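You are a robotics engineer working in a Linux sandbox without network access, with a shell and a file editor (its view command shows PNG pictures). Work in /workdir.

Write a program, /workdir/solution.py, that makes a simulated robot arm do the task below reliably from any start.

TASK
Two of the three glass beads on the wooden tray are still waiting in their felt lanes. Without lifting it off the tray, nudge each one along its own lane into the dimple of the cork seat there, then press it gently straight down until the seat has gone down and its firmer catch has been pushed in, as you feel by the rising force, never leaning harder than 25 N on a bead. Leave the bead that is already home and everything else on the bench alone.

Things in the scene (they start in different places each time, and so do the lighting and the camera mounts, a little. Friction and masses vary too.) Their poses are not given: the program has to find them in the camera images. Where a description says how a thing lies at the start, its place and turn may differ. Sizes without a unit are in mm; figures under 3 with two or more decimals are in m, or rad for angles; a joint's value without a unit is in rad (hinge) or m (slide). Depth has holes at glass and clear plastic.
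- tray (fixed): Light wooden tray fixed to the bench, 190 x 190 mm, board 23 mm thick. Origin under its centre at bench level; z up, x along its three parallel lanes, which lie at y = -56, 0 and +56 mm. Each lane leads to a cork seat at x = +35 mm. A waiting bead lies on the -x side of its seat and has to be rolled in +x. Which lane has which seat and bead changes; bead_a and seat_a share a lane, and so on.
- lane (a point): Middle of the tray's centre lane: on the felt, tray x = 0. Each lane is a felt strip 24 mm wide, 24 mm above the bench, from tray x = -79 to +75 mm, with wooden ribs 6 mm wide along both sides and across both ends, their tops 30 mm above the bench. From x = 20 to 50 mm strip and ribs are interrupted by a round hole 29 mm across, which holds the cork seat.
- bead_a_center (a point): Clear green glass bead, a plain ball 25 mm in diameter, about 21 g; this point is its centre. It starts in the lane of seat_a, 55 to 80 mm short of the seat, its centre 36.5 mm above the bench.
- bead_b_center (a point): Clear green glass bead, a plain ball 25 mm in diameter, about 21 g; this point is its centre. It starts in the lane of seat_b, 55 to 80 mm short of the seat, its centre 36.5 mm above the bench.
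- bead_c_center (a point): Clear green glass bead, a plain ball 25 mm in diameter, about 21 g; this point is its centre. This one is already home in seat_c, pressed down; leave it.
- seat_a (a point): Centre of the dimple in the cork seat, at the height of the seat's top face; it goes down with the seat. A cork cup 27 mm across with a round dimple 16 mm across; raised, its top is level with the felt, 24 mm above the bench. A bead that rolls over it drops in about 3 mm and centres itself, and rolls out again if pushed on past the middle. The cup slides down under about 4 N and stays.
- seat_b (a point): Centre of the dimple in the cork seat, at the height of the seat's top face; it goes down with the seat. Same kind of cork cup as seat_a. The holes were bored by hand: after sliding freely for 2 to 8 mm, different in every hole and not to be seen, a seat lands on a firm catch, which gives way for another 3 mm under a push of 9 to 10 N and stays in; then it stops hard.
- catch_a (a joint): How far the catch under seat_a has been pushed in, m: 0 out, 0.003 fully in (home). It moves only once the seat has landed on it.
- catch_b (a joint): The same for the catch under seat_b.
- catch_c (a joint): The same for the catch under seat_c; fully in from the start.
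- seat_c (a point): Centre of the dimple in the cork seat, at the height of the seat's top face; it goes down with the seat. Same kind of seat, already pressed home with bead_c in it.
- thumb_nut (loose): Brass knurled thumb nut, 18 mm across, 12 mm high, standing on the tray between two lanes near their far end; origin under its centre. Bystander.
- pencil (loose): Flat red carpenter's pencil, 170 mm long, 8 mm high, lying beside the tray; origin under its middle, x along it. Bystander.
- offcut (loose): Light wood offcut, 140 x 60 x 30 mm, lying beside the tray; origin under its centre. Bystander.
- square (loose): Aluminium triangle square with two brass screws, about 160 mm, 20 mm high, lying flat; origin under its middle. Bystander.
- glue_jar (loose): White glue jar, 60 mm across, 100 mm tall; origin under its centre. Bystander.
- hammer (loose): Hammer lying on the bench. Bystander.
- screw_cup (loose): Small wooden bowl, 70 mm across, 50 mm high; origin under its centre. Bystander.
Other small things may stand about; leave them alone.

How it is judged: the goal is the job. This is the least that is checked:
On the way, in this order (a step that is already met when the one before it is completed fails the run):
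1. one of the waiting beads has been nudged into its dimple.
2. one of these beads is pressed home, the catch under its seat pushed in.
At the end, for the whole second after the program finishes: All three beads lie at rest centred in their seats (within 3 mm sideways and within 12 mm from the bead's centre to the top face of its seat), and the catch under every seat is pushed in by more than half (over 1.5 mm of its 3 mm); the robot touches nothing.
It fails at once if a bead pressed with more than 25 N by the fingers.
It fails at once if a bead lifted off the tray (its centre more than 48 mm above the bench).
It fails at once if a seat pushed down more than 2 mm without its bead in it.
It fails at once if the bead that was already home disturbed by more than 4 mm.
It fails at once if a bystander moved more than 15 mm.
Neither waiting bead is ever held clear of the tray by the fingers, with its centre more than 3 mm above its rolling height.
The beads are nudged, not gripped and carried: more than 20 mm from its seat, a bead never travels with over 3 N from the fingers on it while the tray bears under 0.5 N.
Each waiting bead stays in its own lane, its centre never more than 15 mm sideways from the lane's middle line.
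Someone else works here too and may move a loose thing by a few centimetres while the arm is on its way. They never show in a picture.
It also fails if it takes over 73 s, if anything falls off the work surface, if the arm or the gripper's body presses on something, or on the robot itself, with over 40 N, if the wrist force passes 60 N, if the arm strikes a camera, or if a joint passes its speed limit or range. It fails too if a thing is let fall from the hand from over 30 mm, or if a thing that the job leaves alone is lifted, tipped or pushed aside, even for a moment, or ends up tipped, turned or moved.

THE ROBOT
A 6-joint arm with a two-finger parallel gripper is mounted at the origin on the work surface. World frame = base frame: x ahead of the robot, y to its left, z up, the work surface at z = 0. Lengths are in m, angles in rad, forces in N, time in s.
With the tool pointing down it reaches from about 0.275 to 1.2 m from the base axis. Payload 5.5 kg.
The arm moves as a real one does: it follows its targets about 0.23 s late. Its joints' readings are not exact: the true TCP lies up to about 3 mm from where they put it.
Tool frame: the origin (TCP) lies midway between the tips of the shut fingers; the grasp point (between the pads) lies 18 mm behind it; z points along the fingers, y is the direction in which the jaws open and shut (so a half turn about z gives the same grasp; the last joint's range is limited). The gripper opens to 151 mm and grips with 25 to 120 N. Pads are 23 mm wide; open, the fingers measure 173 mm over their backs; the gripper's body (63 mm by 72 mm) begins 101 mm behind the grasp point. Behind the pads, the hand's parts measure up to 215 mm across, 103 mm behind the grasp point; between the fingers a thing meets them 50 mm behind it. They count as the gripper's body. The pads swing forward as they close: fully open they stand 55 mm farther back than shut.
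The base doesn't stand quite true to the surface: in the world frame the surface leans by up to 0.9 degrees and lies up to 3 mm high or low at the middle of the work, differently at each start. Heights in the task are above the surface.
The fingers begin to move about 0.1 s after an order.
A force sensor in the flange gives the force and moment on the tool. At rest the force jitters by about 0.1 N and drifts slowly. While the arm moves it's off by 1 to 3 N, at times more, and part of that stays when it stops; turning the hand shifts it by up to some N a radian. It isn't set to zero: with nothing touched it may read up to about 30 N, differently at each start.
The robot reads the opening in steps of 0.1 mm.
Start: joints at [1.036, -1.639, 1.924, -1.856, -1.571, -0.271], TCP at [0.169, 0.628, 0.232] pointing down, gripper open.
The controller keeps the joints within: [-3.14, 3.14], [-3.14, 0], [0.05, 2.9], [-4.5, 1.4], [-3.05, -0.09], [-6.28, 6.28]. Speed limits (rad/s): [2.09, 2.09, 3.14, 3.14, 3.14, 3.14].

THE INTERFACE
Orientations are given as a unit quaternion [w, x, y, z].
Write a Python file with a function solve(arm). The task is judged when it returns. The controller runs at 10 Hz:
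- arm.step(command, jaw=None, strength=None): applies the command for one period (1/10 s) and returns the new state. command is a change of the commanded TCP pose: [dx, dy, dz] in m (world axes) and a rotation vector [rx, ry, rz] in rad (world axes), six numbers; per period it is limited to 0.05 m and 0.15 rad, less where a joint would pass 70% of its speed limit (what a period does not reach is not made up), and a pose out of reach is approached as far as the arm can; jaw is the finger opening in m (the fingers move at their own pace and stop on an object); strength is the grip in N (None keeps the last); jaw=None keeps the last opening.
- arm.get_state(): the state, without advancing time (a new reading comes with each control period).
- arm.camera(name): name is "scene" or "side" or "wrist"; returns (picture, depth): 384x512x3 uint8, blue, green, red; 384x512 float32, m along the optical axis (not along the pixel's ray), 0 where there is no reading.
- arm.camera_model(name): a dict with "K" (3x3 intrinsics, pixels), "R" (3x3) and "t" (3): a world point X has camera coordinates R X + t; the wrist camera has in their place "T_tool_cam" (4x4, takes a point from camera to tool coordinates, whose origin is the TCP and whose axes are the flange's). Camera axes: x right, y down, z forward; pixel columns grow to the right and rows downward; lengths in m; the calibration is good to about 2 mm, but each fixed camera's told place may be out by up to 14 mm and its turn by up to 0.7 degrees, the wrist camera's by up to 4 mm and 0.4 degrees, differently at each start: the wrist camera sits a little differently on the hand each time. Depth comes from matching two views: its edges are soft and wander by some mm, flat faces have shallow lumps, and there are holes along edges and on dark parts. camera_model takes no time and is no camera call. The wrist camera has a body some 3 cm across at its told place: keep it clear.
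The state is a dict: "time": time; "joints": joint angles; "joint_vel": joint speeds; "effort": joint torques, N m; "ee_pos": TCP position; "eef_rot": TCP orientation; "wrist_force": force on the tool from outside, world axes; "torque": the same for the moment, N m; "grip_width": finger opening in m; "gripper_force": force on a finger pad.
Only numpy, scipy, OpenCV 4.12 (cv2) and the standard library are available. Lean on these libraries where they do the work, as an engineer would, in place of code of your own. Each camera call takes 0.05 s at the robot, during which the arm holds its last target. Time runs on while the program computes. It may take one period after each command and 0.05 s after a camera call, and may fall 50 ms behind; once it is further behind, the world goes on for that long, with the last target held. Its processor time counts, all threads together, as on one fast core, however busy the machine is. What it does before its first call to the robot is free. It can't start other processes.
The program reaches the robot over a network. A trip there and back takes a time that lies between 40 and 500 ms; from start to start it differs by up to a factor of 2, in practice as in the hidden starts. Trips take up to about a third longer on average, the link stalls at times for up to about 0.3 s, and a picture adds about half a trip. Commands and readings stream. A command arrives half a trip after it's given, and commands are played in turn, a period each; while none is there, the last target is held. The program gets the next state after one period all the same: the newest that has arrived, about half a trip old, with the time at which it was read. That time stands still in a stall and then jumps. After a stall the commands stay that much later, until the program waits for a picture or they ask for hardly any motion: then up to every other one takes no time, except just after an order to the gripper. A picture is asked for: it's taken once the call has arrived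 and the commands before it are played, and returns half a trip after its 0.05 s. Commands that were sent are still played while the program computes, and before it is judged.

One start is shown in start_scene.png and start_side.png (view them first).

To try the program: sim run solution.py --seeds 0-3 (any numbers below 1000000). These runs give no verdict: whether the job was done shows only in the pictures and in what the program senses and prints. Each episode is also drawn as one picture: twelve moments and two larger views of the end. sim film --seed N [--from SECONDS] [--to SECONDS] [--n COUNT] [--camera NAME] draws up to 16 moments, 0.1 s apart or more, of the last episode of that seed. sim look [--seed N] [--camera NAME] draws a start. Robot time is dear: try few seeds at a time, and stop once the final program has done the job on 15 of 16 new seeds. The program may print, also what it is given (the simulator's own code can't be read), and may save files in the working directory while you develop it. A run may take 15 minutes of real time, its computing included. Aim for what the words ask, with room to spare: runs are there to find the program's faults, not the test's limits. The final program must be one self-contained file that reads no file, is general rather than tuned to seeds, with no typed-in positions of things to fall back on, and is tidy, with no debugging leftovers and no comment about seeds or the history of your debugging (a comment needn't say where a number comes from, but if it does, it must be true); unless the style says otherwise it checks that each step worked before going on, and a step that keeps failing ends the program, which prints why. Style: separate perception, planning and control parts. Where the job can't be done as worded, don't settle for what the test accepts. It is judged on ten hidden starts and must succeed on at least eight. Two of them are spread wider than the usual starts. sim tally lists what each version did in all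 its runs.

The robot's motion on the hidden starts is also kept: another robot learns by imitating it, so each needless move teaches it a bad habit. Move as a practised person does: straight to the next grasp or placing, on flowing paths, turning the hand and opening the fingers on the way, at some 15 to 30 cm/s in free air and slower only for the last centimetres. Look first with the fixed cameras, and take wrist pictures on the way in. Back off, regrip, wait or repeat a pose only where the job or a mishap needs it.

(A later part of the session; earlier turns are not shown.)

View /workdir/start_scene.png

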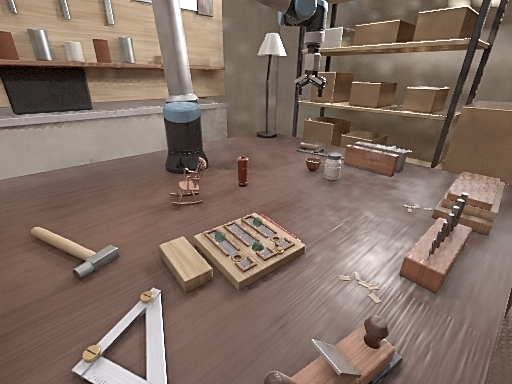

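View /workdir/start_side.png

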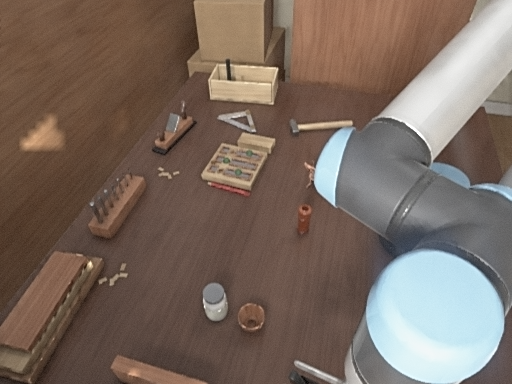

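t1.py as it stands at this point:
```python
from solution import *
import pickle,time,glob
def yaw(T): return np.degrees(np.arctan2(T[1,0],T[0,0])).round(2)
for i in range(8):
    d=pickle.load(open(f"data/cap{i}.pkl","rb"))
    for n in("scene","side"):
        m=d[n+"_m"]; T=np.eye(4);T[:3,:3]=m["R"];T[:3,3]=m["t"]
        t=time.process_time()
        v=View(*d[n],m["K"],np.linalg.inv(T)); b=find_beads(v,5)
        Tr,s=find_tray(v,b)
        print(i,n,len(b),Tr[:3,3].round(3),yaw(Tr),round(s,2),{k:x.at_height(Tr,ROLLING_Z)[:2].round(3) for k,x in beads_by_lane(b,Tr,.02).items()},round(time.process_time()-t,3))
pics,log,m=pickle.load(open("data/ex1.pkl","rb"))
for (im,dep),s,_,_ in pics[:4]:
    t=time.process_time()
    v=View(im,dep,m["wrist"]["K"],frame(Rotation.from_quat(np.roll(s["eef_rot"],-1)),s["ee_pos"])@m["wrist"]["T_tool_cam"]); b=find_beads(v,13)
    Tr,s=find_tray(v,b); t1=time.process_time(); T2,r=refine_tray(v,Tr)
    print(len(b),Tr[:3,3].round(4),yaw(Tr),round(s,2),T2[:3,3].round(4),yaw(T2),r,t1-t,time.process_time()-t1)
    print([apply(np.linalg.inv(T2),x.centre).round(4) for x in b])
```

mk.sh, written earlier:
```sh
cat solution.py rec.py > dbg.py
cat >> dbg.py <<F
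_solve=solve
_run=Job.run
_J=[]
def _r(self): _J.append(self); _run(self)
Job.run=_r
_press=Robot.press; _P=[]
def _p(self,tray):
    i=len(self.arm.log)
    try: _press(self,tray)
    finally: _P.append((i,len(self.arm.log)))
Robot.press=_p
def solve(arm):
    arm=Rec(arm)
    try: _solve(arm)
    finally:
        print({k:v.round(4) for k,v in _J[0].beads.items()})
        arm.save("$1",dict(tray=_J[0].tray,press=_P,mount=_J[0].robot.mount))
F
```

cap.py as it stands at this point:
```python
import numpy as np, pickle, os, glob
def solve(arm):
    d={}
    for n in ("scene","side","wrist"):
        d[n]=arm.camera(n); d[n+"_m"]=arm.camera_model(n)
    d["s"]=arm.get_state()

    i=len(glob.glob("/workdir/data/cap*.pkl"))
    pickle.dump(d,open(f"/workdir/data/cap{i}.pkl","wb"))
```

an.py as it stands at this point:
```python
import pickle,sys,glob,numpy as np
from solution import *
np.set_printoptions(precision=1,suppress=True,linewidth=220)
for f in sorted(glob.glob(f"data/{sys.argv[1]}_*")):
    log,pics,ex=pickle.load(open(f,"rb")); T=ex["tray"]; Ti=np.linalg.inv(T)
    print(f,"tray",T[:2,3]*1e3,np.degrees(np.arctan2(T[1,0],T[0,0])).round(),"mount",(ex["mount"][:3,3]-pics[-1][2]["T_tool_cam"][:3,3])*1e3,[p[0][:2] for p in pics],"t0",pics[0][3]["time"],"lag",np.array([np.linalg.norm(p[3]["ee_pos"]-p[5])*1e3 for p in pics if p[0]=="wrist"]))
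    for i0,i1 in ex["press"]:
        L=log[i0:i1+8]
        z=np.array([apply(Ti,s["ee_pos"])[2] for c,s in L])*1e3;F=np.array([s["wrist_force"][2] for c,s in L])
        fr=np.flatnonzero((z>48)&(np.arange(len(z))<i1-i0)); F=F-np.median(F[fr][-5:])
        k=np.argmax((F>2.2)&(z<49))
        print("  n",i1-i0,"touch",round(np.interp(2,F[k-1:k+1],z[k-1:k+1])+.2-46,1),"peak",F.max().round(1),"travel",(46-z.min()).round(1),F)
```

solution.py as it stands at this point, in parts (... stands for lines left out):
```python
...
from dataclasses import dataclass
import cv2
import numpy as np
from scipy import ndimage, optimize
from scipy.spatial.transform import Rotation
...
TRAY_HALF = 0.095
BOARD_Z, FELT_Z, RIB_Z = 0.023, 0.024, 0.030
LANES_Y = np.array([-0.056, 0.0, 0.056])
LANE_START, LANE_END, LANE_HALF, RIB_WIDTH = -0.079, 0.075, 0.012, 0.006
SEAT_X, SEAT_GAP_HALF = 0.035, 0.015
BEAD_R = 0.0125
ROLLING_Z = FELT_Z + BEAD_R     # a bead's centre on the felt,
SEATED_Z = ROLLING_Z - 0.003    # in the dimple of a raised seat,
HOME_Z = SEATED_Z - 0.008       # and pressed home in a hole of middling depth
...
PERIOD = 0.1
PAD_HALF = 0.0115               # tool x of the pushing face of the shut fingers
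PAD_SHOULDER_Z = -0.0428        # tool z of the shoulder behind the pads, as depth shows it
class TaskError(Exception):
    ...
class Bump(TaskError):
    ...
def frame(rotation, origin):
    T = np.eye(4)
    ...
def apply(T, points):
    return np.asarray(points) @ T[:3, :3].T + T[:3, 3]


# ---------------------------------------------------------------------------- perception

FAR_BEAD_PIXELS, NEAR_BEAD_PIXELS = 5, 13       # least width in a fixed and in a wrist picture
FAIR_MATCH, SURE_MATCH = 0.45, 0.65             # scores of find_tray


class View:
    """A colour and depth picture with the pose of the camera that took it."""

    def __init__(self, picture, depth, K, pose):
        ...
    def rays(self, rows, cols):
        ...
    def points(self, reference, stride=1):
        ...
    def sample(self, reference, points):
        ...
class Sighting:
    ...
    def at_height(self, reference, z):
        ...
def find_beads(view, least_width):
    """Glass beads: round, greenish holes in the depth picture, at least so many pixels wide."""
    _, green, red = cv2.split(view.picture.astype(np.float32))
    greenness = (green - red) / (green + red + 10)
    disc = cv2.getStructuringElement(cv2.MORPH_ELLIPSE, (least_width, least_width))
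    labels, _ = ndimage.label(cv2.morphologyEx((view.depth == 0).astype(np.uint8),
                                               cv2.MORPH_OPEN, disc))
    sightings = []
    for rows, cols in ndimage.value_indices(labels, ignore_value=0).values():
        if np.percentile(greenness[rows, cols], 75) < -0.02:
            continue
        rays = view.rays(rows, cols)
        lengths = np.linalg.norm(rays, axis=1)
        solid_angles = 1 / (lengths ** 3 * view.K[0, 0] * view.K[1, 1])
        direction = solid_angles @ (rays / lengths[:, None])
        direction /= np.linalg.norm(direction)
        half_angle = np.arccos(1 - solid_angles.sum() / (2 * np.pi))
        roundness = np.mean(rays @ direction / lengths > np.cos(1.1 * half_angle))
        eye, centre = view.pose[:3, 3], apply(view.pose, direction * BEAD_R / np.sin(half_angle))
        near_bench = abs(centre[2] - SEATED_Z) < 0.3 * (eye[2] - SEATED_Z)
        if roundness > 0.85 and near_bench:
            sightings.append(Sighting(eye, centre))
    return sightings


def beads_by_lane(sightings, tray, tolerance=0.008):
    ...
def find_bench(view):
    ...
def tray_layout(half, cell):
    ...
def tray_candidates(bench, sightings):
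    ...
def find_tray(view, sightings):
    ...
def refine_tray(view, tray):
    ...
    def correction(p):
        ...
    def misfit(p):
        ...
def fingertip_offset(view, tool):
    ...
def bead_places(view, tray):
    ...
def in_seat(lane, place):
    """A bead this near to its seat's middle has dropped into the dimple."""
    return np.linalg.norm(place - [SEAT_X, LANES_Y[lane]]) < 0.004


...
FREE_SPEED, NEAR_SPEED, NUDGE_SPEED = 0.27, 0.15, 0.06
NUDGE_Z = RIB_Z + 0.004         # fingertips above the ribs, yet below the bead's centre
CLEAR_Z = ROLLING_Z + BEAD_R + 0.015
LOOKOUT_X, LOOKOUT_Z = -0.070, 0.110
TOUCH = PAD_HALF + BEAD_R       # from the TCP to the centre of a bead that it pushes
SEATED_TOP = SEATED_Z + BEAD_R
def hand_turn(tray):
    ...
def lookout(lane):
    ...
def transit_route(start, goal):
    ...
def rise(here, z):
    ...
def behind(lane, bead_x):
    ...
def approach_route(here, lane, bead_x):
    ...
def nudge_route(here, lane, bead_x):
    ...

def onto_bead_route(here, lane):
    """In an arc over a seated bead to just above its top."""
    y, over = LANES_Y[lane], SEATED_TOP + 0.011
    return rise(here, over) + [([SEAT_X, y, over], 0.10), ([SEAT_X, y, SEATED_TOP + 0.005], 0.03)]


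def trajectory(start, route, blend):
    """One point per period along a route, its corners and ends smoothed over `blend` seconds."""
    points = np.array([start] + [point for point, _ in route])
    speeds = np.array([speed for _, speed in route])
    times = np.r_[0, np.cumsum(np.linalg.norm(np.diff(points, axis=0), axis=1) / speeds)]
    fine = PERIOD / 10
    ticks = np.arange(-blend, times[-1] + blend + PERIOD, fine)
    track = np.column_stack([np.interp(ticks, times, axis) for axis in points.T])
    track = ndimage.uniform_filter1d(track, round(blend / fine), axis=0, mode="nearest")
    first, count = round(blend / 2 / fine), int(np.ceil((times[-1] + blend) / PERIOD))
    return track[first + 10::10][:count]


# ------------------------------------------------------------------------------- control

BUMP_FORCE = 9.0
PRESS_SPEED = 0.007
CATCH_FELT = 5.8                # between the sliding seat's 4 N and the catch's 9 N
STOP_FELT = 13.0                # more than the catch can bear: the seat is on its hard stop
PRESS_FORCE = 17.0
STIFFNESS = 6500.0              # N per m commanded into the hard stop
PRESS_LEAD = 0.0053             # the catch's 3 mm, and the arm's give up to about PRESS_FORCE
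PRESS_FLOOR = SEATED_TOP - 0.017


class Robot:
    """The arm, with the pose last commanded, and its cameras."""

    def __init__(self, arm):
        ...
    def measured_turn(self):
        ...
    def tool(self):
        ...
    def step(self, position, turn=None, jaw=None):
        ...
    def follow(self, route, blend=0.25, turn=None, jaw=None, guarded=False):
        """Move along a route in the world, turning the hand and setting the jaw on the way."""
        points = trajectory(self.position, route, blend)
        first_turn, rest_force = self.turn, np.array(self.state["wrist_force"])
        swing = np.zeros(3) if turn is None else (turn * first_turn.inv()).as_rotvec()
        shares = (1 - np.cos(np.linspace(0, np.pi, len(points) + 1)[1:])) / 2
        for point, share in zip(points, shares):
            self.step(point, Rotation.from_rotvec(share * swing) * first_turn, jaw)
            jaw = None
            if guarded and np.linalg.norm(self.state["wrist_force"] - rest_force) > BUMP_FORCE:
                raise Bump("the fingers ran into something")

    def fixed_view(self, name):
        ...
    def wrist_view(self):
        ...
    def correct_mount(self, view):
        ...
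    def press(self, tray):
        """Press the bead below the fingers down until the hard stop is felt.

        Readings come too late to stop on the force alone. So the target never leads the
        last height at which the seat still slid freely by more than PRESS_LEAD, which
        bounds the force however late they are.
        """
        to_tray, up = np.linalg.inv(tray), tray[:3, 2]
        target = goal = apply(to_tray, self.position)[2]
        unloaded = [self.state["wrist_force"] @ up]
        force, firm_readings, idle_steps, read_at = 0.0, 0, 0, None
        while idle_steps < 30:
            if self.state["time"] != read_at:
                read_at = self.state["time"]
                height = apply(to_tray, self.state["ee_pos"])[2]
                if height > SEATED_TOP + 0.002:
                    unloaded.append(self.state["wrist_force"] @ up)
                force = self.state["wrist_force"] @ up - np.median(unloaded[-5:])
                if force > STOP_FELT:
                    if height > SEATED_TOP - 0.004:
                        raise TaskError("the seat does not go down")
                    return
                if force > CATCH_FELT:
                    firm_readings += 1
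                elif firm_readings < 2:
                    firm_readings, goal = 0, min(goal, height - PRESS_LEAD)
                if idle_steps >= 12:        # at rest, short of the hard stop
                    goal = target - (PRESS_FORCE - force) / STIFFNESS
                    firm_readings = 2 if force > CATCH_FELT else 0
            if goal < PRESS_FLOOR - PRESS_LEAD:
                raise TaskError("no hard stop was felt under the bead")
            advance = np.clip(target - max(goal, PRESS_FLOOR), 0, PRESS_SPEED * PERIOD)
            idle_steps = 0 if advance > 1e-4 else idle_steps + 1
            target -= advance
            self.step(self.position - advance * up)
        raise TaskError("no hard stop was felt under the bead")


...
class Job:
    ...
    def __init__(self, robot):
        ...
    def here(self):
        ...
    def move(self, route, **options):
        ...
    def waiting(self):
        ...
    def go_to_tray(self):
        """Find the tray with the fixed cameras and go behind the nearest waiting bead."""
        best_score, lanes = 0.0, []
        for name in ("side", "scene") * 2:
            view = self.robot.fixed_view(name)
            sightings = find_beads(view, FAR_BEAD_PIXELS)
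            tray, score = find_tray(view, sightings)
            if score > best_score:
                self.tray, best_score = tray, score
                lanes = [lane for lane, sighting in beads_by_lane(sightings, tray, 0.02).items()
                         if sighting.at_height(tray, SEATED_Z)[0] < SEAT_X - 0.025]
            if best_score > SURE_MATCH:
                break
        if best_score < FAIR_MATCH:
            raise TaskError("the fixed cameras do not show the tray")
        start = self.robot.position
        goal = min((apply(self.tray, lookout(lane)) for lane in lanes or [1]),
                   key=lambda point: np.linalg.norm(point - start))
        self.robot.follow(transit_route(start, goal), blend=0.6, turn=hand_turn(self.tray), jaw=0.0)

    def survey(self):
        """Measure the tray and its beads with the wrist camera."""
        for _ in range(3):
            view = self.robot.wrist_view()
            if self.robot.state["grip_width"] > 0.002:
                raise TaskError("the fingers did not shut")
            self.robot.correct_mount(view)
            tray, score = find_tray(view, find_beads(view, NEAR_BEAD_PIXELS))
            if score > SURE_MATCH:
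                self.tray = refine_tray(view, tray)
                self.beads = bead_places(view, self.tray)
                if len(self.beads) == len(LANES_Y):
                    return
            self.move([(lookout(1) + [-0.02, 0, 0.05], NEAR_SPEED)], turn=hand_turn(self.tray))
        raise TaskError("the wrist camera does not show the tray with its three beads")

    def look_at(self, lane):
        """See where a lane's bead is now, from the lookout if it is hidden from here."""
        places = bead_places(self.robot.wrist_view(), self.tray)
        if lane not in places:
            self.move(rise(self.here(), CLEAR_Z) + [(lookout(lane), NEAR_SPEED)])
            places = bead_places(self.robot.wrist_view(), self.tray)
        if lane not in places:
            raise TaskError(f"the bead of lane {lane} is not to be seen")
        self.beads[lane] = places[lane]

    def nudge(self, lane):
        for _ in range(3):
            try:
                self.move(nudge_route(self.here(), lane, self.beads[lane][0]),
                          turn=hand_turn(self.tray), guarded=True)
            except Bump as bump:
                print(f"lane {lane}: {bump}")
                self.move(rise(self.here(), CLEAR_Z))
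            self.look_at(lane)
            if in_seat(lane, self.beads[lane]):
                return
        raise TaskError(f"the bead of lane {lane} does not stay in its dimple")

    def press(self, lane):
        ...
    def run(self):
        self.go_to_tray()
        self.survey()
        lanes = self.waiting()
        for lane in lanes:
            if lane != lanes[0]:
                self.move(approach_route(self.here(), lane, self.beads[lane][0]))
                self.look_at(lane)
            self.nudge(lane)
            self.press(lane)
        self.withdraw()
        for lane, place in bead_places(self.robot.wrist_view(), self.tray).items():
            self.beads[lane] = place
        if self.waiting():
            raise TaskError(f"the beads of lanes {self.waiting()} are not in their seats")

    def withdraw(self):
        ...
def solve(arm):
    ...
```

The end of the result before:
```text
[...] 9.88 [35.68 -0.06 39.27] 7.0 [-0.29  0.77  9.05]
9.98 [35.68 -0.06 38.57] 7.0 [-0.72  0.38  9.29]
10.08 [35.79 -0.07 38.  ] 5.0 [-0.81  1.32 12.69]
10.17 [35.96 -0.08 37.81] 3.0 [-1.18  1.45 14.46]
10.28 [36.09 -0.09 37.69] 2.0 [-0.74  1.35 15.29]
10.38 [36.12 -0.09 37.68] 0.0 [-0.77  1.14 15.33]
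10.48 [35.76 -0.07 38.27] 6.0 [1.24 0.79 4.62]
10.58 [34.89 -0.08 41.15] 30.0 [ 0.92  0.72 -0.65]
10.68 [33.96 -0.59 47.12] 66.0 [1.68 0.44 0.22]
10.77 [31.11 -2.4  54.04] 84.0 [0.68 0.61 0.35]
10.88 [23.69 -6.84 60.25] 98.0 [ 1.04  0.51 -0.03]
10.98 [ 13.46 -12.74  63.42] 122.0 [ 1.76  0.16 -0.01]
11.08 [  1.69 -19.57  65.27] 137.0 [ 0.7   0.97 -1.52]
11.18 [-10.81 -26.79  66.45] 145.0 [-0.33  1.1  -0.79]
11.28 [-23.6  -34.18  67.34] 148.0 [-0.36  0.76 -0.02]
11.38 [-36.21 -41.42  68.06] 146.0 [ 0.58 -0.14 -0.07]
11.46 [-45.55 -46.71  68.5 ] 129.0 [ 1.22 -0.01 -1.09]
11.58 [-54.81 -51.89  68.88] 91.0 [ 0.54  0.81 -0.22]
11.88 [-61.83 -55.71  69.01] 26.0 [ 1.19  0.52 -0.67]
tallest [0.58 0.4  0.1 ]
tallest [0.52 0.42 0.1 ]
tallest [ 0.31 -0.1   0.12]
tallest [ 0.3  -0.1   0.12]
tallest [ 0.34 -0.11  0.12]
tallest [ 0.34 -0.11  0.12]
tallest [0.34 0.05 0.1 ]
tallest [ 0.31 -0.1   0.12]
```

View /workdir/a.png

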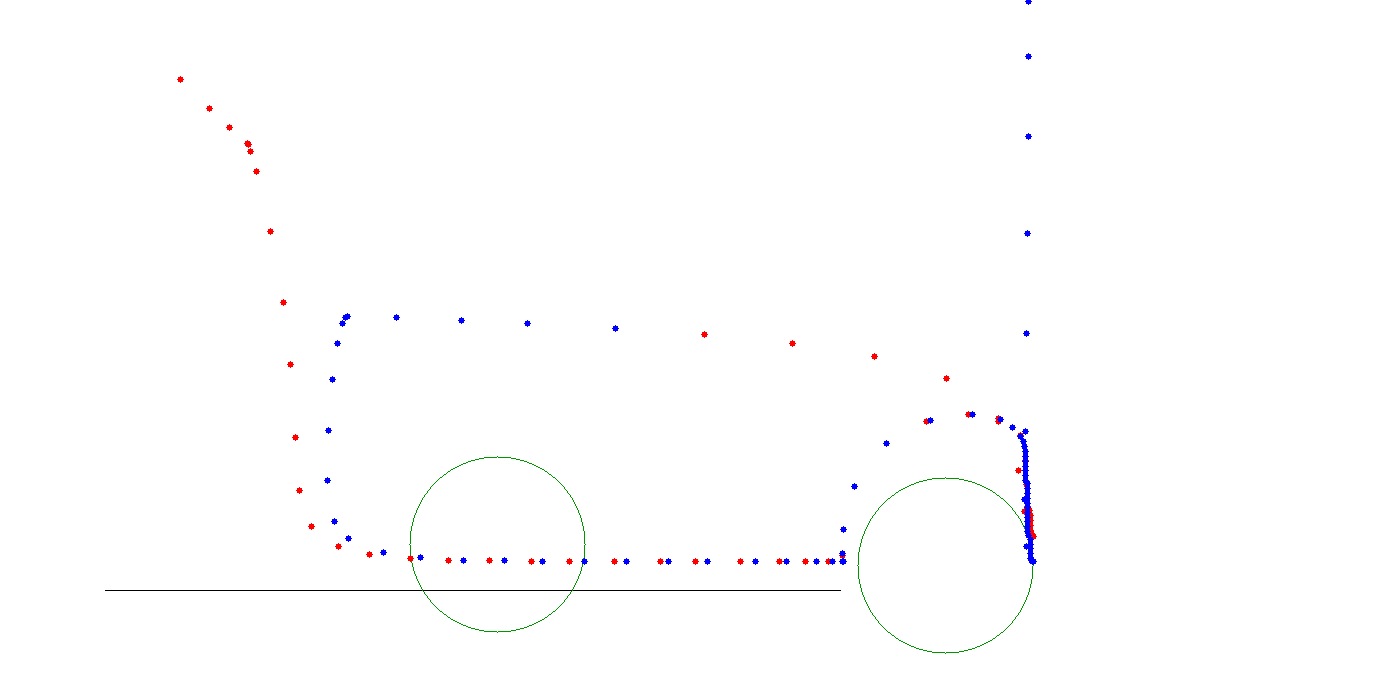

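```bash
cd /workdir; python3 - <<'E'
s=open("solution.py").read()
def rep(a,b):
    global s
    assert s.count(a)==1,a
    s=s.replace(a,b)
rep("PRESS_SPEED = 0.007","PRESS_SPEED = 0.006")
rep("PRESS_LEAD = 0.0053","PRESS_LEAD = 0.0057")
rep("SEATED_TOP - 0.017","SEATED_TOP - 0.018")
rep('''            if goal < PRESS_FLOOR - PRESS_LEAD:
                raise TaskError("no hard stop was felt under the bead")
''','')
rep("LANES_Y[lane]]) < 0.004","LANES_Y[lane]]) < 0.006")
rep('''        start = self.robot.position
''','''        self.tray[2, 3] = 0.0       # the bench's height is known better than a fixed camera's
        start = self.robot.position
''')
a=s.index("    def look_at"); b=s.index("    def nudge(self")
s=s[:a]+'''    def look_at(self, *lanes):
        """See where these lanes' beads are now, from the lookout if one is hidden from here."""
        places = bead_places(self.robot.wrist_view(), self.tray)
        if not places.keys() >= set(lanes):
            self.move(rise(self.here(), CLEAR_Z) + [(lookout(lanes[-1]), NEAR_SPEED)])
            places = bead_places(self.robot.wrist_view(), self.tray)
        for lane in lanes:
            if lane not in places:
                raise TaskError(f"the bead of lane {lane} is not to be seen")
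            self.beads[lane] = places[lane]

'''+s[b:]
rep('''        for lane, place in bead_places(self.robot.wrist_view(), self.tray).items():
            self.beads[lane] = place
''','''        self.look_at(*lanes)
''')
rep('''        lanes = self.waiting()
''','''        lanes = self.waiting()
        if len(lanes) != 2:
            raise TaskError(f"{len(lanes)} beads are waiting, not two")
''')
open("solution.py","w").write(s)
E
cat > t3.py <<'E'
from solution import *
import pickle
for i,n in((6,"scene"),(5,"scene"),(0,"side")):
    d=pickle.load(open(f"data/cap{i}.pkl","rb")); m=d[n+"_m"]; v=View(*d[n],m["K"],np.linalg.inv(frame(Rotation.from_matrix(m["R"]),m["t"])))
    B=find_bench(v); print(i,n,[(x.at_height(B,.03)[:2].round(3),x.centre[2].round(3)) for x in find_beads(v,5)])
    _,g,r=cv2.split(v.picture.astype('f4')); G=(g-r)/(g+r+10)
    l,k=ndimage.label(cv2.morphologyEx((v.depth==0).astype('u1'),cv2.MORPH_OPEN,cv2.getStructuringElement(cv2.MORPH_ELLIPSE,(5,5))))
    for rows,cols in ndimage.value_indices(l,ignore_value=0).values():
        if 20<len(rows)<90 and rows.mean()>150 and 200<cols.mean()<320: print("  ",rows.mean().round(),cols.mean().round(),len(rows),np.percentile(G[rows,cols],75).round(3))
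E
python3 t3.py
```

```text
6 scene [(array([0.468, 0.958]), np.float64(0.026)), (array([0.541, 0.947]), np.float64(0.007)), (array([0.491, 0.108]), np.float64(0.013)), (array([0.481, 0.054]), np.float64(0.042))]
   179.0 279.0 37 -0.017
   183.0 266.0 46 -0.019
   198.0 266.0 44 -0.022
5 scene [(array([0.573, 0.215]), np.float64(0.027)), (array([0.557, 0.159]), np.float64(0.041)), (array([0.632, 0.07 ]), np.float64(0.002))]
   176.0 306.0 47 0.004
   192.0 310.0 49 -0.007
0 side [(array([-0.383, -1.069]), np.float64(0.021)), (array([-0.352, -0.997]), np.float64(0.16)), (array([ 0.374, -0.328]), np.float64(-0.086)), (array([-0.061, -0.354]), np.float64(-0.024)), (array([-0.105, -0.325]), np.float64(-0.224)), (array([ 0.457, -0.116]), np.float64(-0.033)), (array([ 0.472, -0.062]), np.float64(0.002)), (array([ 0.555, -0.026]), np.float64(-0.062)), (array([0.033, 0.042]), np.float64(-0.196))]
   153.0 316.0 28 0.051
   171.0 309.0 79 0.04
   184.0 279.0 37 0.052
   193.0 270.0 42 0.056
   195.0 243.0 37 0.037
```

```bash
cd /workdir; sed -i 's/75) < -0.02:/75) < -0.045:/' solution.py; OMP_NUM_THREADS=1 python3 t1.py | grep scene; sed -i 's/^    try: _solve(arm)/    arm.camera("scene")\n    try: _solve(arm)/' mk.sh; sh mk.sh r2; sim run dbg.py --seeds 4-11 | grep -v drawn; python3 an.py r2
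cat > t4.py <<'E'
from solution import *
import pickle,glob,sys
np.set_printoptions(precision=3,suppress=True,linewidth=200)
for f in sorted(glob.glob(f"data/{sys.argv[1]}_*")):
    log,pics,ex=pickle.load(open(f,"rb")); T=ex["tray"]; o=[]; gs=[]
    for n,(im,dep),m,st,_,cmd in pics:
        if n!="wrist":
            v=View(im,dep,m["K"],np.linalg.inv(frame(Rotation.from_matrix(m["R"]),m["t"]))); tr,sc=find_tray(v,find_beads(v,5))
            E=np.linalg.inv(T)@tr if tr is not None else np.eye(4)
            o.append((n,round(float(sc),2),(E[:2,3]*1e3).round().tolist(),round(np.degrees(np.arctan2(E[1,0],E[0,0])))))
        else:
            v=View(im,dep,m["K"],frame(Rotation.from_quat(np.roll(st["eef_rot"],-1)),st["ee_pos"])@ex["mount"]); b=find_beads(v,13)
            if not gs: o.append(round(float(find_tray(v,b)[1]),2))
            _,g,r=cv2.split(v.picture.astype('f4')); G=(g-r)/(g+r+10)
            l,k=ndimage.label(cv2.morphologyEx((v.depth==0).astype('u1'),cv2.MORPH_OPEN,cv2.getStructuringElement(cv2.MORPH_ELLIPSE,(13,13))))
            gs.append((k,len(b),round(float(min(np.percentile(G[x],75) for x in ndimage.value_indices(l,ignore_value=0).values())),2)))
    print(o,gs)
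E
python3 t4.py r2
```

```text
0 scene 4 [ 0.503 -0.072  0.017] -22.0 0.75 {1: array([-0.032, -0.001]), 0: array([-0.028, -0.057]), 2: array([0.053, 0.048])} 0.03
1 scene 4 [ 0.527 -0.    -0.006] 20.0 0.66 {2: array([-0.022,  0.056]), 0: array([-0.025, -0.059]), 1: array([ 0.043, -0.021])} 0.023
2 scene 5 [ 0.576 -0.135 -0.008] -0.0 0.69 {2: array([-0.042,  0.048]), 1: array([-0.038, -0.007]), 0: array([ 0.048, -0.065])} 0.018
3 scene 3 [ 0.577 -0.031  0.012] -18.0 0.73 {2: array([-0.036,  0.055]), 0: array([-0.028, -0.058]), 1: array([ 0.051, -0.009])} 0.021
4 scene 4 [ 0.579  0.022 -0.002] -22.0 0.69 {2: array([-0.031,  0.053]), 1: array([-0.04 , -0.005]), 0: array([ 0.052, -0.063])} 0.018
5 scene 3 [0.612 0.142 0.006] -18.0 0.56 {2: array([-0.047,  0.047]), 1: array([-0.045, -0.01 ]), 0: array([ 0.052, -0.07 ])} 0.018
6 scene 7 [0.527 0.046 0.007] -10.0 0.57 {2: array([-0.035,  0.046]), 1: array([-0.035, -0.008]), 0: array([ 0.051, -0.068])} 0.058
7 scene 4 [ 0.618  0.017 -0.001] -6.0 0.66 {1: array([-0.044,  0.002]), 0: array([-0.047, -0.055]), 2: array([0.048, 0.04 ])} 0.019
seed 4: ran (21.93 s, 0.09 s of it while the program computed)
  peaks (forces smoothed over 0.04 s; joint_speed as a share of its limit): {'wrist_N': 16.59, 'joint_speed': 0.28}
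  printed:
    Done: both beads are pressed home.
    {1: array([0.035, 0.   ]), 0: array([ 0.0331, -0.0564]), 2: array([0.0342, 0.0552])}
    saved r2 3
seed 5: ran (22.38 s, 0.08 s of it while the program computed)
  peaks (forces smoothed over 0.04 s; joint_speed as a share of its limit): {'wrist_N': 17.13, 'joint_speed': 0.28}
  printed:
    Done: both beads are pressed home.
    {2: array([0.0352, 0.0562]), 1: array([0.0336, 0.0014]), 0: array([ 0.0347, -0.0554])}
    saved r2 2
seed 6: ran (20.57 s, 0.11 s of it while the program computed)
  peaks (forces smoothed over 0.04 s; joint_speed as a share of its limit): {'wrist_N': 18.71, 'joint_speed': 0.29}
  printed:
    Done: both beads are pressed home.
    {0: array([ 0.0357, -0.0562]), 2: array([0.0331, 0.059 ]), 1: array([0.0325, 0.0024])}
    saved r2 0
seed 7: ran (21.31 s, 0.09 s of it while the program computed)
  peaks (forces smoothed over 0.04 s; joint_speed as a share of its limit): {'wrist_N': 16.76, 'joint_speed': 0.24}
  printed:
    Done: both beads are pressed home.
    {0: array([ 0.0352, -0.0557]), 2: array([0.0327, 0.0569]), 1: array([ 0.0341, -0.    ])}
    saved r2 1
seed 8: ran (20.67 s, 0.18 s of it while the program computed)
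  peaks (forces smoothed over 0.04 s; joint_speed as a share of its limit): {'wrist_N': 17.64, 'joint_speed': 0.28}
  printed:
    Done: both beads are pressed home.
    {0: array([ 0.0353, -0.056 ]), 1: array([0.0342, 0.002 ]), 2: array([0.035 , 0.0578])}
    saved r2 4
seed 9: ran (21.34 s, 0.17 s of it while the program computed)
  peaks (forces smoothed over 0.04 s; joint_speed as a share of its limit): {'wrist_N': 17.95, 'joint_speed': 0.31}
  printed:
    Done: both beads are pressed home.
    {2: array([0.0351, 0.0562]), 1: array([0.0349, 0.0005]), 0: array([ 0.0339, -0.0552])}
    saved r2 5
seed 10: ran (21.1 s, 0.18 s of it while the program computed)
  peaks (forces smoothed over 0.04 s; joint_speed as a share of its limit): {'wrist_N': 17.12, 'joint_speed': 0.27}
  printed:
    Done: both beads are pressed home.
    {0: array([ 0.0349, -0.0557]), 2: array([0.0333, 0.0574]), 1: array([0.0325, 0.0019])}
    saved r2 6
seed 11: ran (21.97 s, 0.13 s of it while the program computed)
  peaks (forces smoothed over 0.04 s; joint_speed as a share of its limit): {'wrist_N': 15.85, 'joint_speed': 0.32}
  printed:
    Done: both beads are pressed home.
    {1: array([0.0349, 0.0002]), 2: array([0.0325, 0.0581]), 0: array([ 0.0345, -0.0552])}
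    saved r2 7
8 run
data/r2_00.pkl tray [524.4  41.7] -6.0 mount [-1.  -2.9  0.8] ['sc', 'si', 'wr', 'wr', 'wr', 'wr', 'wr'] t0 0.1167 lag [2.3 0.6 2.7 0.9 1.9]
  n 31 touch 0.8 peak 18.9 travel 11.1 [-0.8 -0.3 -0.4  0.   0.1  0.1 -0.2  0.  -0.2  1.1  2.7  3.5  2.9  3.4  3.4  3.1  3.   2.8  2.7  2.9  2.6  3.   5.3  8.3  8.4  7.9  8.9  8.8  8.7 12.4 15.3 16.  18.9 15.5 -0.9 -1.4 -0.4 -0.6  0.7]
  n 26 touch 1.0 peak 17.2 travel 6.9 [-0.2  0.2  0.1 -0.5 -0.5 -0.1  0.3  0.   0.3  0.4 -0.1  1.8  3.3  3.5  3.2  3.4  3.4  5.3  8.2  8.7  8.5  8.   8.6  8.6 12.  15.3 17.2 15.4  1.3 -1.  -1.4 -0.2  1.4  0.1]
data/r2_01.pkl tray [612.2 129.9] -12.0 mount [-0.9  0.1  0.8] ['sc', 'si', 'wr', 'wr', 'wr', 'wr', 'wr'] t0 0.1417 lag [1.1 0.8 0.5 0.4 0.9]
  n 26 touch -0.2 peak 15.1 travel 7.9 [ 0.1 -0.3 -0.   0.   0.3  0.3 -0.1 -0.6 -0.8 -0.2  0.1  1.3  3.2  3.   3.   2.9  2.8  3.6  7.2  8.3  8.6  9.2  9.   8.9 11.3 13.9 15.1 14.4  3.4 -1.2  0.4  1.2 -0.2  0.7]
  n 33 touch -0.2 peak 16.2 travel 12.1 [-0.5  0.3 -0.3 -0.   0.1 -0.   0.   0.4 -0.9 -0.4 -0.1  1.2  3.4  2.5  2.6  2.9  2.4  3.1  2.7  3.3  2.6  2.8  3.1  2.8  3.8  7.8  8.7  8.6  8.7  8.8  8.8 11.3 14.  16.2 15.7  4.3 -2.1 -2.4 -0.3 -1.5 -1. ]
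data/r2_02.pkl tray [618.3  19.1] -10.0 mount [-4.4 -2.2 -3.3] ['sc', 'si', 'wr', 'wr', 'wr', 'wr', 'wr'] t0 0.1167 lag [0.5 0.6 1.4 0.2 0.9]
  n 27 touch -0.5 peak 15.6 travel 8.5 [-1.  -0.5 -0.1  0.   0.2 -0.2 -0.1  0.5  0.2  0.8  0.7  0.4  2.3  3.7  4.   3.5  3.2  3.2  3.5  6.7  8.3  8.5  8.   8.6  8.8  9.9 13.4 15.3 15.6  7.8 -1.5 -1.   0.   0.6 -0.6]
  n 34 touch -4.5 peak 16.6 travel 12.6 [-1.7 -1.  -0.8 -0.7 -0.3  0.1  0.1  0.  -0.5 -0.5 -0.8 -1.3 -0.1  2.   1.4  1.7  2.1  1.9  2.   2.1  2.5  2.2  2.7  2.6  2.4  4.1  7.9  7.8  8.   8.1  8.6  7.8 11.  13.7 16.3 16.6  7.6 -1.8 -2.5 -1.9 -2.2 -1. ]
data/r2_03.pkl tray [586.6 -30.8] -19.0 mount [-2.2 -1.4 -3.6] ['sc', 'si', 'wr', 'wr', 'wr', 'wr', 'wr'] t0 0.1167 lag [0.2 0.5 1.3 0.4 0.8]
  n 34 touch -0.5 peak 15.2 travel 12.5 [-0.3  0.2  0.3  0.2 -0.   0.3 -0.1  0.   0.5  0.5  0.7  1.   2.6  4.4  4.3  4.3  3.7  4.1  3.9  3.5  3.7  3.8  3.6  3.9  3.7  6.   8.6  9.3  9.5  9.5  9.6  9.8 12.7 14.6 15.2 13.   1.1 -0.7  0.7  0.6  1.3  0.3]
  n 27 touch -0.7 peak 16.3 travel 8.5 [-0.2 -0.1 -0.2  0.1  0.   0.1 -0.  -0.  -0.   0.3 -0.2  0.5  1.3  3.1  3.4  3.3  2.7  3.2  4.   7.3  8.4  8.6  9.   8.7  8.8 11.2 14.1 16.  16.3  5.4 -1.6 -1.  -0.9 -1.1 -0.8]
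data/r2_04.pkl tray [467.8 152.8] 13.0 mount [-0.5  0.  -0.2] ['sc', 'si', 'wr', 'wr', 'wr', 'wr', 'wr'] t0 0.1167 lag [1.6 0.7 2.2 0.4 0.8]
  n 32 touch -0.0 peak 16.2 travel 11.8 [-1.7 -0.7 -0.   0.1  0.   0.2 -0.3  0.3  0.1 -0.1  0.5  2.5  2.9  3.3  2.8  2.7  2.7  3.   2.9  2.7  3.   2.7  2.5  2.6  7.3  8.2  8.4  8.2  8.3  8.3 10.4 13.7 16.2 13.1 -0.6 -2.  -1.6 -0.8 -0.5 -0.5]
  n 27 touch -0.1 peak 17.9 travel 8.1 [ 0.2  0.2 -0.1 -0.1  0.6  0.  -0.2  0.1  0.2  0.5  0.4  2.2  3.9  4.1  3.7  3.9  4.   5.3  8.3  9.   9.1  9.5  9.1  8.8  9.6 12.6 15.4 17.9 16.3  3.1 -0.6 -0.5 -0.9 -0.4 -0.1]
data/r2_05.pkl tray [534.   13.3] 13.0 mount [-1.7 -2.8 -0.4] ['sc', 'si', 'wr', 'wr', 'wr', 'wr', 'wr'] t0 0.1167 lag [0.5 0.4 0.8 0.5 0.8]
  n 34 touch -1.1 peak 16.0 travel 12.9 [ 0.2 -0.3 -0.  -0.1  0.   0.  -0.1  0.3 -0.1 -0.1  0.3 -0.3  0.4  2.7  4.   3.8  3.1  3.6  3.8  4.   4.1  3.9  3.6  3.4  4.   3.6  6.9  8.5  8.9  8.6  9.2  9.3 10.6 14.2 16.  14.3  1.5 -0.5  0.1 -1.1 -0.1  1.3]
  n 28 touch -1.3 peak 17.7 travel 9.1 [ 0.3 -0.1 -0.1  0.3  0.4  0.  -0.3 -0.1  0.  -0.3  0.  -0.   0.1  1.8  3.4  3.6  3.6  4.1  4.3  5.6  9.   9.1  9.4  9.5  9.1  8.9 12.1 15.3 17.7 16.8  5.1 -1.5 -1.2 -0.   0.  -0.5]
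data/r2_06.pkl tray [563.3  11.8] -16.0 mount [ 1.1  1.7 -1.6] ['sc', 'si', 'wr', 'wr', 'wr', 'wr', 'wr'] t0 0.1167 lag [2.6 0.9 1.6 0.3 0.8]
  n 32 touch 0.3 peak 17.2 travel 11.7 [-0.6 -0.8 -0.1 -0.2  0.   0.   0.2  0.3  0.2  0.7  1.4  3.5  3.5  3.8  3.2  2.9  2.3  2.3  2.3  2.2  3.   2.9  3.1  4.7  8.   8.5  8.4  8.2  8.1  8.2 12.  15.3 17.2 14.2  1.2 -0.8 -0.7 -0.2  0.2 -0.5]
  n 25 touch 0.5 peak 16.6 travel 7.5 [-0.1  0.1 -0.1  0.  -0.3  0.3  0.5  0.6  0.9  0.9  2.3  4.   3.8  4.   3.1  3.   4.6  7.9  8.5  8.8  8.5  8.8  8.6 12.3 15.1 16.6 14.3  0.4 -1.4 -1.2 -1.1 -0.9  0.3]
data/r2_07.pkl tray [507.  -99.4] -22.0 mount [ 1.8 -2.1 -2.1] ['sc', 'si', 'wr', 'wr', 'wr', 'wr', 'wr'] t0 0.125 lag [1.  0.4 1.3 0.9 1. ]
  n 27 touch -0.5 peak 15.1 travel 8.3 [-0.4 -0.1  0.4  0.   0.2  0.  -0.3 -0.  -0.2  0.3 -0.1  0.4  2.9  3.7  3.8  3.7  3.6  3.6  6.2  9.6  9.5  9.5  9.6  9.7  9.8 13.  14.7 15.1 13.7  0.6 -1.5 -0.7 -0.6  0.3 -0.2]
  n 36 touch -1.3 peak 15.4 travel 13.1 [ 0.8 -0.2 -0.2 -0.2 -0.2  0.2 -0.   0.2  0.   0.1  0.  -0.1 -0.5  0.2  2.1  3.   3.1  2.6  3.   2.8  2.8  3.5  2.8  3.2  2.7  3.   2.8  6.9  6.9  9.   9.2  9.2  9.1  9.  12.5 14.9 15.4 14.7  3.4 -1.3 -1.5 -0.9 -1.3
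 -1.3]
[('scene', 0.57, [2.0, 4.0], -4), ('side', 0.77, [0.0, 8.0], 0), 0.85] [(3, 3, 0.11), (3, 2, 0.1), (3, 3, 0.11), (3, 3, 0.12), (3, 3, 0.12)]
[('scene', 0.56, [-3.0, 11.0], -6), ('side', 0.73, [-0.0, 10.0], 0), 0.79] [(3, 3, 0.16), (3, 2, 0.15), (3, 3, 0.16), (3, 3, 0.16), (3, 3, 0.15)]
[('scene', 0.66, [0.0, -2.0], 4), ('side', 0.75, [4.0, -1.0], 0), 0.84] [(3, 3, 0.13), (3, 2, 0.07), (3, 3, 0.12), (3, 3, 0.07), (3, 3, 0.09)]
[('scene', 0.73, [-9.0, -3.0], 1), ('side', 0.8, [-2.0, 1.0], -1), 0.84] [(3, 3, 0.13), (3, 3, 0.13), (3, 3, 0.16), (3, 3, 0.14), (3, 3, 0.12)]
[('scene', 0.5, [11.0, 7.0], -3), ('side', 0.75, [-8.0, -12.0], -1), 0.8] [(3, 3, 0.16), (3, 3, 0.17), (3, 3, 0.16), (3, 3, 0.16), (3, 3, 0.15)]
[('scene', 0.58, [-9.0, 9.0], 3), ('side', 0.76, [4.0, 12.0], -1), 0.88] [(3, 3, -0.01), (3, 3, 0.01), (3, 3, -0.01), (3, 3, 0.0), (3, 3, -0.02)]
[('scene', 0.66, [-1.0, 12.0], -2), ('side', 0.77, [-8.0, 18.0], 0), 0.84] [(3, 3, 0.1), (3, 3, 0.1), (3, 3, 0.1), (3, 3, 0.09), (3, 3, 0.1)]
[('scene', 0.79, [-9.0, -8.0], 0), ('side', 0.81, [16.0, 5.0], 0), 0.87] [(3, 3, 0.15), (3, 3, 0.14), (3, 3, 0.16), (3, 3, 0.15), (3, 3, 0.16)]
Traceback (most recent call last):
  File "/workdir/t1.py", line 16, in <module>
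    Tr,s=find_tray(v,b); t1=time.process_time(); T2,r=refine_tray(v,Tr)
                                                 ^^^^
ValueError: too many values to unpack (expected 2)
```

```bash
cd /workdir; python3 - <<'E'
s=open("solution.py").read()
def rep(a,b):
    global s
    assert s.count(a)==1,a
    s=s.replace(a,b)
rep('''    disc = cv2''','''    greenness -= np.median(greenness[::4, ::4])
    disc = cv2''')
rep("75) < -0.045:","75) < 0:")
rep("CATCH_FELT = 5.8","CATCH_FELT = 5.5")
rep("0.45, 0.65             #","0.40, 0.65             #")
rep('''        for name in ("side", "scene") * 2:
''','''        for name, enough in (("side", SURE_MATCH), ("scene", FAIR_MATCH),
                             ("side", FAIR_MATCH), ("scene", FAIR_MATCH)):
''')
rep('''            if best_score > SURE_MATCH:
                break
        if best_score < FAIR_MATCH:
''','''            if best_score > enough:
                break
        else:
''')
rep('''            if score > SURE_MATCH:
''','''            if score > FAIR_MATCH:
''')
rep('''                if len(self.beads) == len(LANES_Y):
''','''                askew = (hand_turn(self.tray) * self.robot.turn.inv()).magnitude()
                if len(self.beads) == len(LANES_Y) and askew < 0.25:
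''')
rep("def trajectory(start, route, blend):","def trajectory(start, route, blend, least_time):")
rep('''    fine = PERIOD / 10
''','''    times[-1] = max(times[-1], least_time)
    fine = PERIOD / 10
''')
rep('''        points = trajectory(self.position, route, blend)
''','')
rep('''        shares = (1''','''        points = trajectory(self.position, route, blend, np.linalg.norm(swing) / TURN_SPEED)
        shares = (1''')
rep('''BUMP_FORCE = 9.0
''','''TURN_SPEED = 0.8
BUMP_FORCE = 9.0
''')
open("solution.py","w").write(s)
E
sed -i 's/T2,r=refine_tray(v,Tr)/T2=refine_tray(v,Tr);r=0/' t1.py; OMP_NUM_THREADS=1 python3 t1.py | cut -c1-60; python3 t4.py r2
sh mk.sh f1; cat >> dbg.py <<'E'
_nr=nudge_route; _n=[0]
def nudge_route(here,lane,bx):
    r=_nr(here,lane,bx); _n[0]+=1; print("nudge",lane,round(bx,4))
    if _n[0]==1: r[-1][0][0]-=.022
    if _n[0]==3: r[-1][0][0]+=.016
    return r
E
sim run dbg.py --seeds 12; python3 an.py f1
```

```text
0 scene 4 [ 0.503 -0.072  0.017] -22.0 0.75 {1: array([-0.03
0 side 23 [ 0.501 -0.067 -0.013] -24.0 0.76 {0: array([-0.02
1 scene 5 [ 0.527 -0.    -0.006] 20.0 0.66 {2: array([-0.022
1 side 13 [ 0.524 -0.008 -0.01 ] 20.0 0.75 {0: array([-0.025
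2 scene 6 [ 0.576 -0.135 -0.008] -0.0 0.69 {2: array([-0.042
2 side 11 [ 0.573 -0.137  0.009] 4.0 0.67 {0: array([ 0.031,
3 scene 5 [ 0.577 -0.031  0.012] -18.0 0.73 {2: array([-0.03
3 side 17 [ 0.585 -0.03  -0.009] -20.0 0.8 {0: array([-0.028
4 scene 4 [ 0.579  0.022 -0.002] -22.0 0.69 {2: array([-0.03
4 side 18 [ 0.601  0.024 -0.008] -18.0 0.79 {0: array([ 0.02
5 scene 9 [0.612 0.142 0.006] -18.0 0.56 {2: array([-0.047, 
5 side 15 [0.614 0.14  0.005] -12.0 0.73 {0: array([ 0.028, 
6 scene 9 [0.527 0.046 0.007] -10.0 0.57 {2: array([-0.035, 
6 side 18 [0.525 0.05  0.007] -6.0 0.77 {0: array([ 0.03 , -
7 scene 5 [ 0.618  0.017 -0.001] -6.0 0.66 {1: array([-0.044
7 side 19 [ 0.622  0.017 -0.008] -10.0 0.75 {0: array([-0.04
3 [ 0.5065 -0.0702  0.0045] -22.0 0.88 [ 0.5066 -0.0702  0.0
[array([0.0347, 0.0569, 0.019 ]), array([-0.0294, -0.0565,  
3 [ 0.5064 -0.0704  0.0045] -22.0 0.86 [ 0.5064 -0.0706  0.0
[array([0.035 , 0.0569, 0.0214]), array([-0.0286, -0.0564,  
3 [ 0.5063 -0.0707  0.0045] -22.0 0.83 [ 0.5065 -0.071   0.0
[array([0.0348, 0.057 , 0.0217]), array([-0.0291, -0.0563,  
2 [ 0.5086 -0.0717  0.0042] -22.0 0.91 [ 0.5086 -0.0721  0.0
[array([0.0359, 0.0557, 0.0228]), array([-0.0341, -0.0019,  
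[('scene', 0.57, [2.0, 4.0], -4), ('side', 0.77, [0.0, 8.0], 0), 0.85] [(3, 3, 0.11), (3, 2, 0.1), (3, 3, 0.11), (3, 3, 0.12), (3, 3, 0.12)]
[('scene', 0.56, [-3.0, 11.0], -6), ('side', 0.73, [-0.0, 10.0], 0), 0.79] [(3, 3, 0.16), (3, 2, 0.15), (3, 3, 0.16), (3, 3, 0.16), (3, 3, 0.15)]
[('scene', 0.66, [0.0, -2.0], 4), ('side', 0.75, [4.0, -1.0], 0), 0.84] [(3, 3, 0.13), (3, 2, 0.07), (3, 3, 0.12), (3, 3, 0.07), (3, 3, 0.09)]
[('scene', 0.73, [-9.0, -3.0], 1), ('side', 0.8, [-2.0, 1.0], -1), 0.84] [(3, 3, 0.13), (3, 3, 0.13), (3, 3, 0.16), (3, 3, 0.14), (3, 3, 0.12)]
[('scene', 0.5, [11.0, 7.0], -3), ('side', 0.75, [-8.0, -12.0], -1), 0.8] [(3, 3, 0.16), (3, 3, 0.17), (3, 3, 0.16), (3, 3, 0.16), (3, 3, 0.15)]
[('scene', 0.58, [-9.0, 9.0], 3), ('side', 0.76, [4.0, 12.0], -1), 0.88] [(3, 3, -0.01), (3, 3, 0.01), (3, 3, -0.01), (3, 3, 0.0), (3, 3, -0.02)]
[('scene', 0.66, [-1.0, 12.0], -2), ('side', 0.77, [-8.0, 18.0], 0), 0.84] [(3, 3, 0.1), (3, 3, 0.1), (3, 3, 0.1), (3, 3, 0.09), (3, 3, 0.1)]
[('scene', 0.79, [-9.0, -8.0], 0), ('side', 0.81, [16.0, 5.0], 0), 0.87] [(3, 3, 0.15), (3, 3, 0.14), (3, 3, 0.16), (3, 3, 0.15), (3, 3, 0.16)]
seed 12: ran (27.66 s, 0.15 s of it while the program computed)
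  peaks (forces smoothed over 0.04 s; joint_speed as a share of its limit): {'wrist_N': 16.33, 'joint_speed': 0.22}
  printed:
    nudge 2 -0.0231
    nudge 2 0.0103
    nudge 0 -0.042
    nudge 0 0.0484
    Done: both beads are pressed home.
    {1: array([0.0354, 0.0001]), 2: array([0.034 , 0.0574]), 0: array([ 0.0333, -0.0549])}
    saved f1 0
seed 12 drawn, picture: /workdir/pics/film_25_12.png
1 run
data/f1_00.pkl tray [618.5 225.1] -15.0 mount [-2.6 -0.   0.9] ['sc', 'si', 'wr', 'wr', 'wr', 'wr', 'wr', 'wr', 'wr', 'wr'] t0 0.15 lag [0.9 0.5 0.4 0.7 0.4 0.5 1.3 0.7]
  n 33 touch -0.2 peak 15.4 travel 11.9 [-0.6 -0.5  0.2  0.   0.2  0.4 -0.1 -0.1 -0.  -0.5 -0.2  0.7  3.   2.4  2.1  2.5  2.6  2.7  2.6  3.1  3.2  2.7  2.9  2.7  3.9  7.6  8.2  8.7  9.2  8.8  8.7 10.8 13.9 15.3 15.4  6.9 -2.4 -1.2 -1.  -1.5 -0.5]
  n 26 touch 0.1 peak 15.9 travel 7.7 [-0.5 -0.9 -0.6 -0.   0.   0.   0.3 -0.2  0.1 -0.3 -0.2  1.4  2.5  2.6  2.7  2.4  2.5  4.1  7.4  8.3  8.6  8.9  9.5  9.7 11.3 13.8 15.9 15.8  6.6 -2.2 -0.2  0.6 -0.1 -0.2]
```

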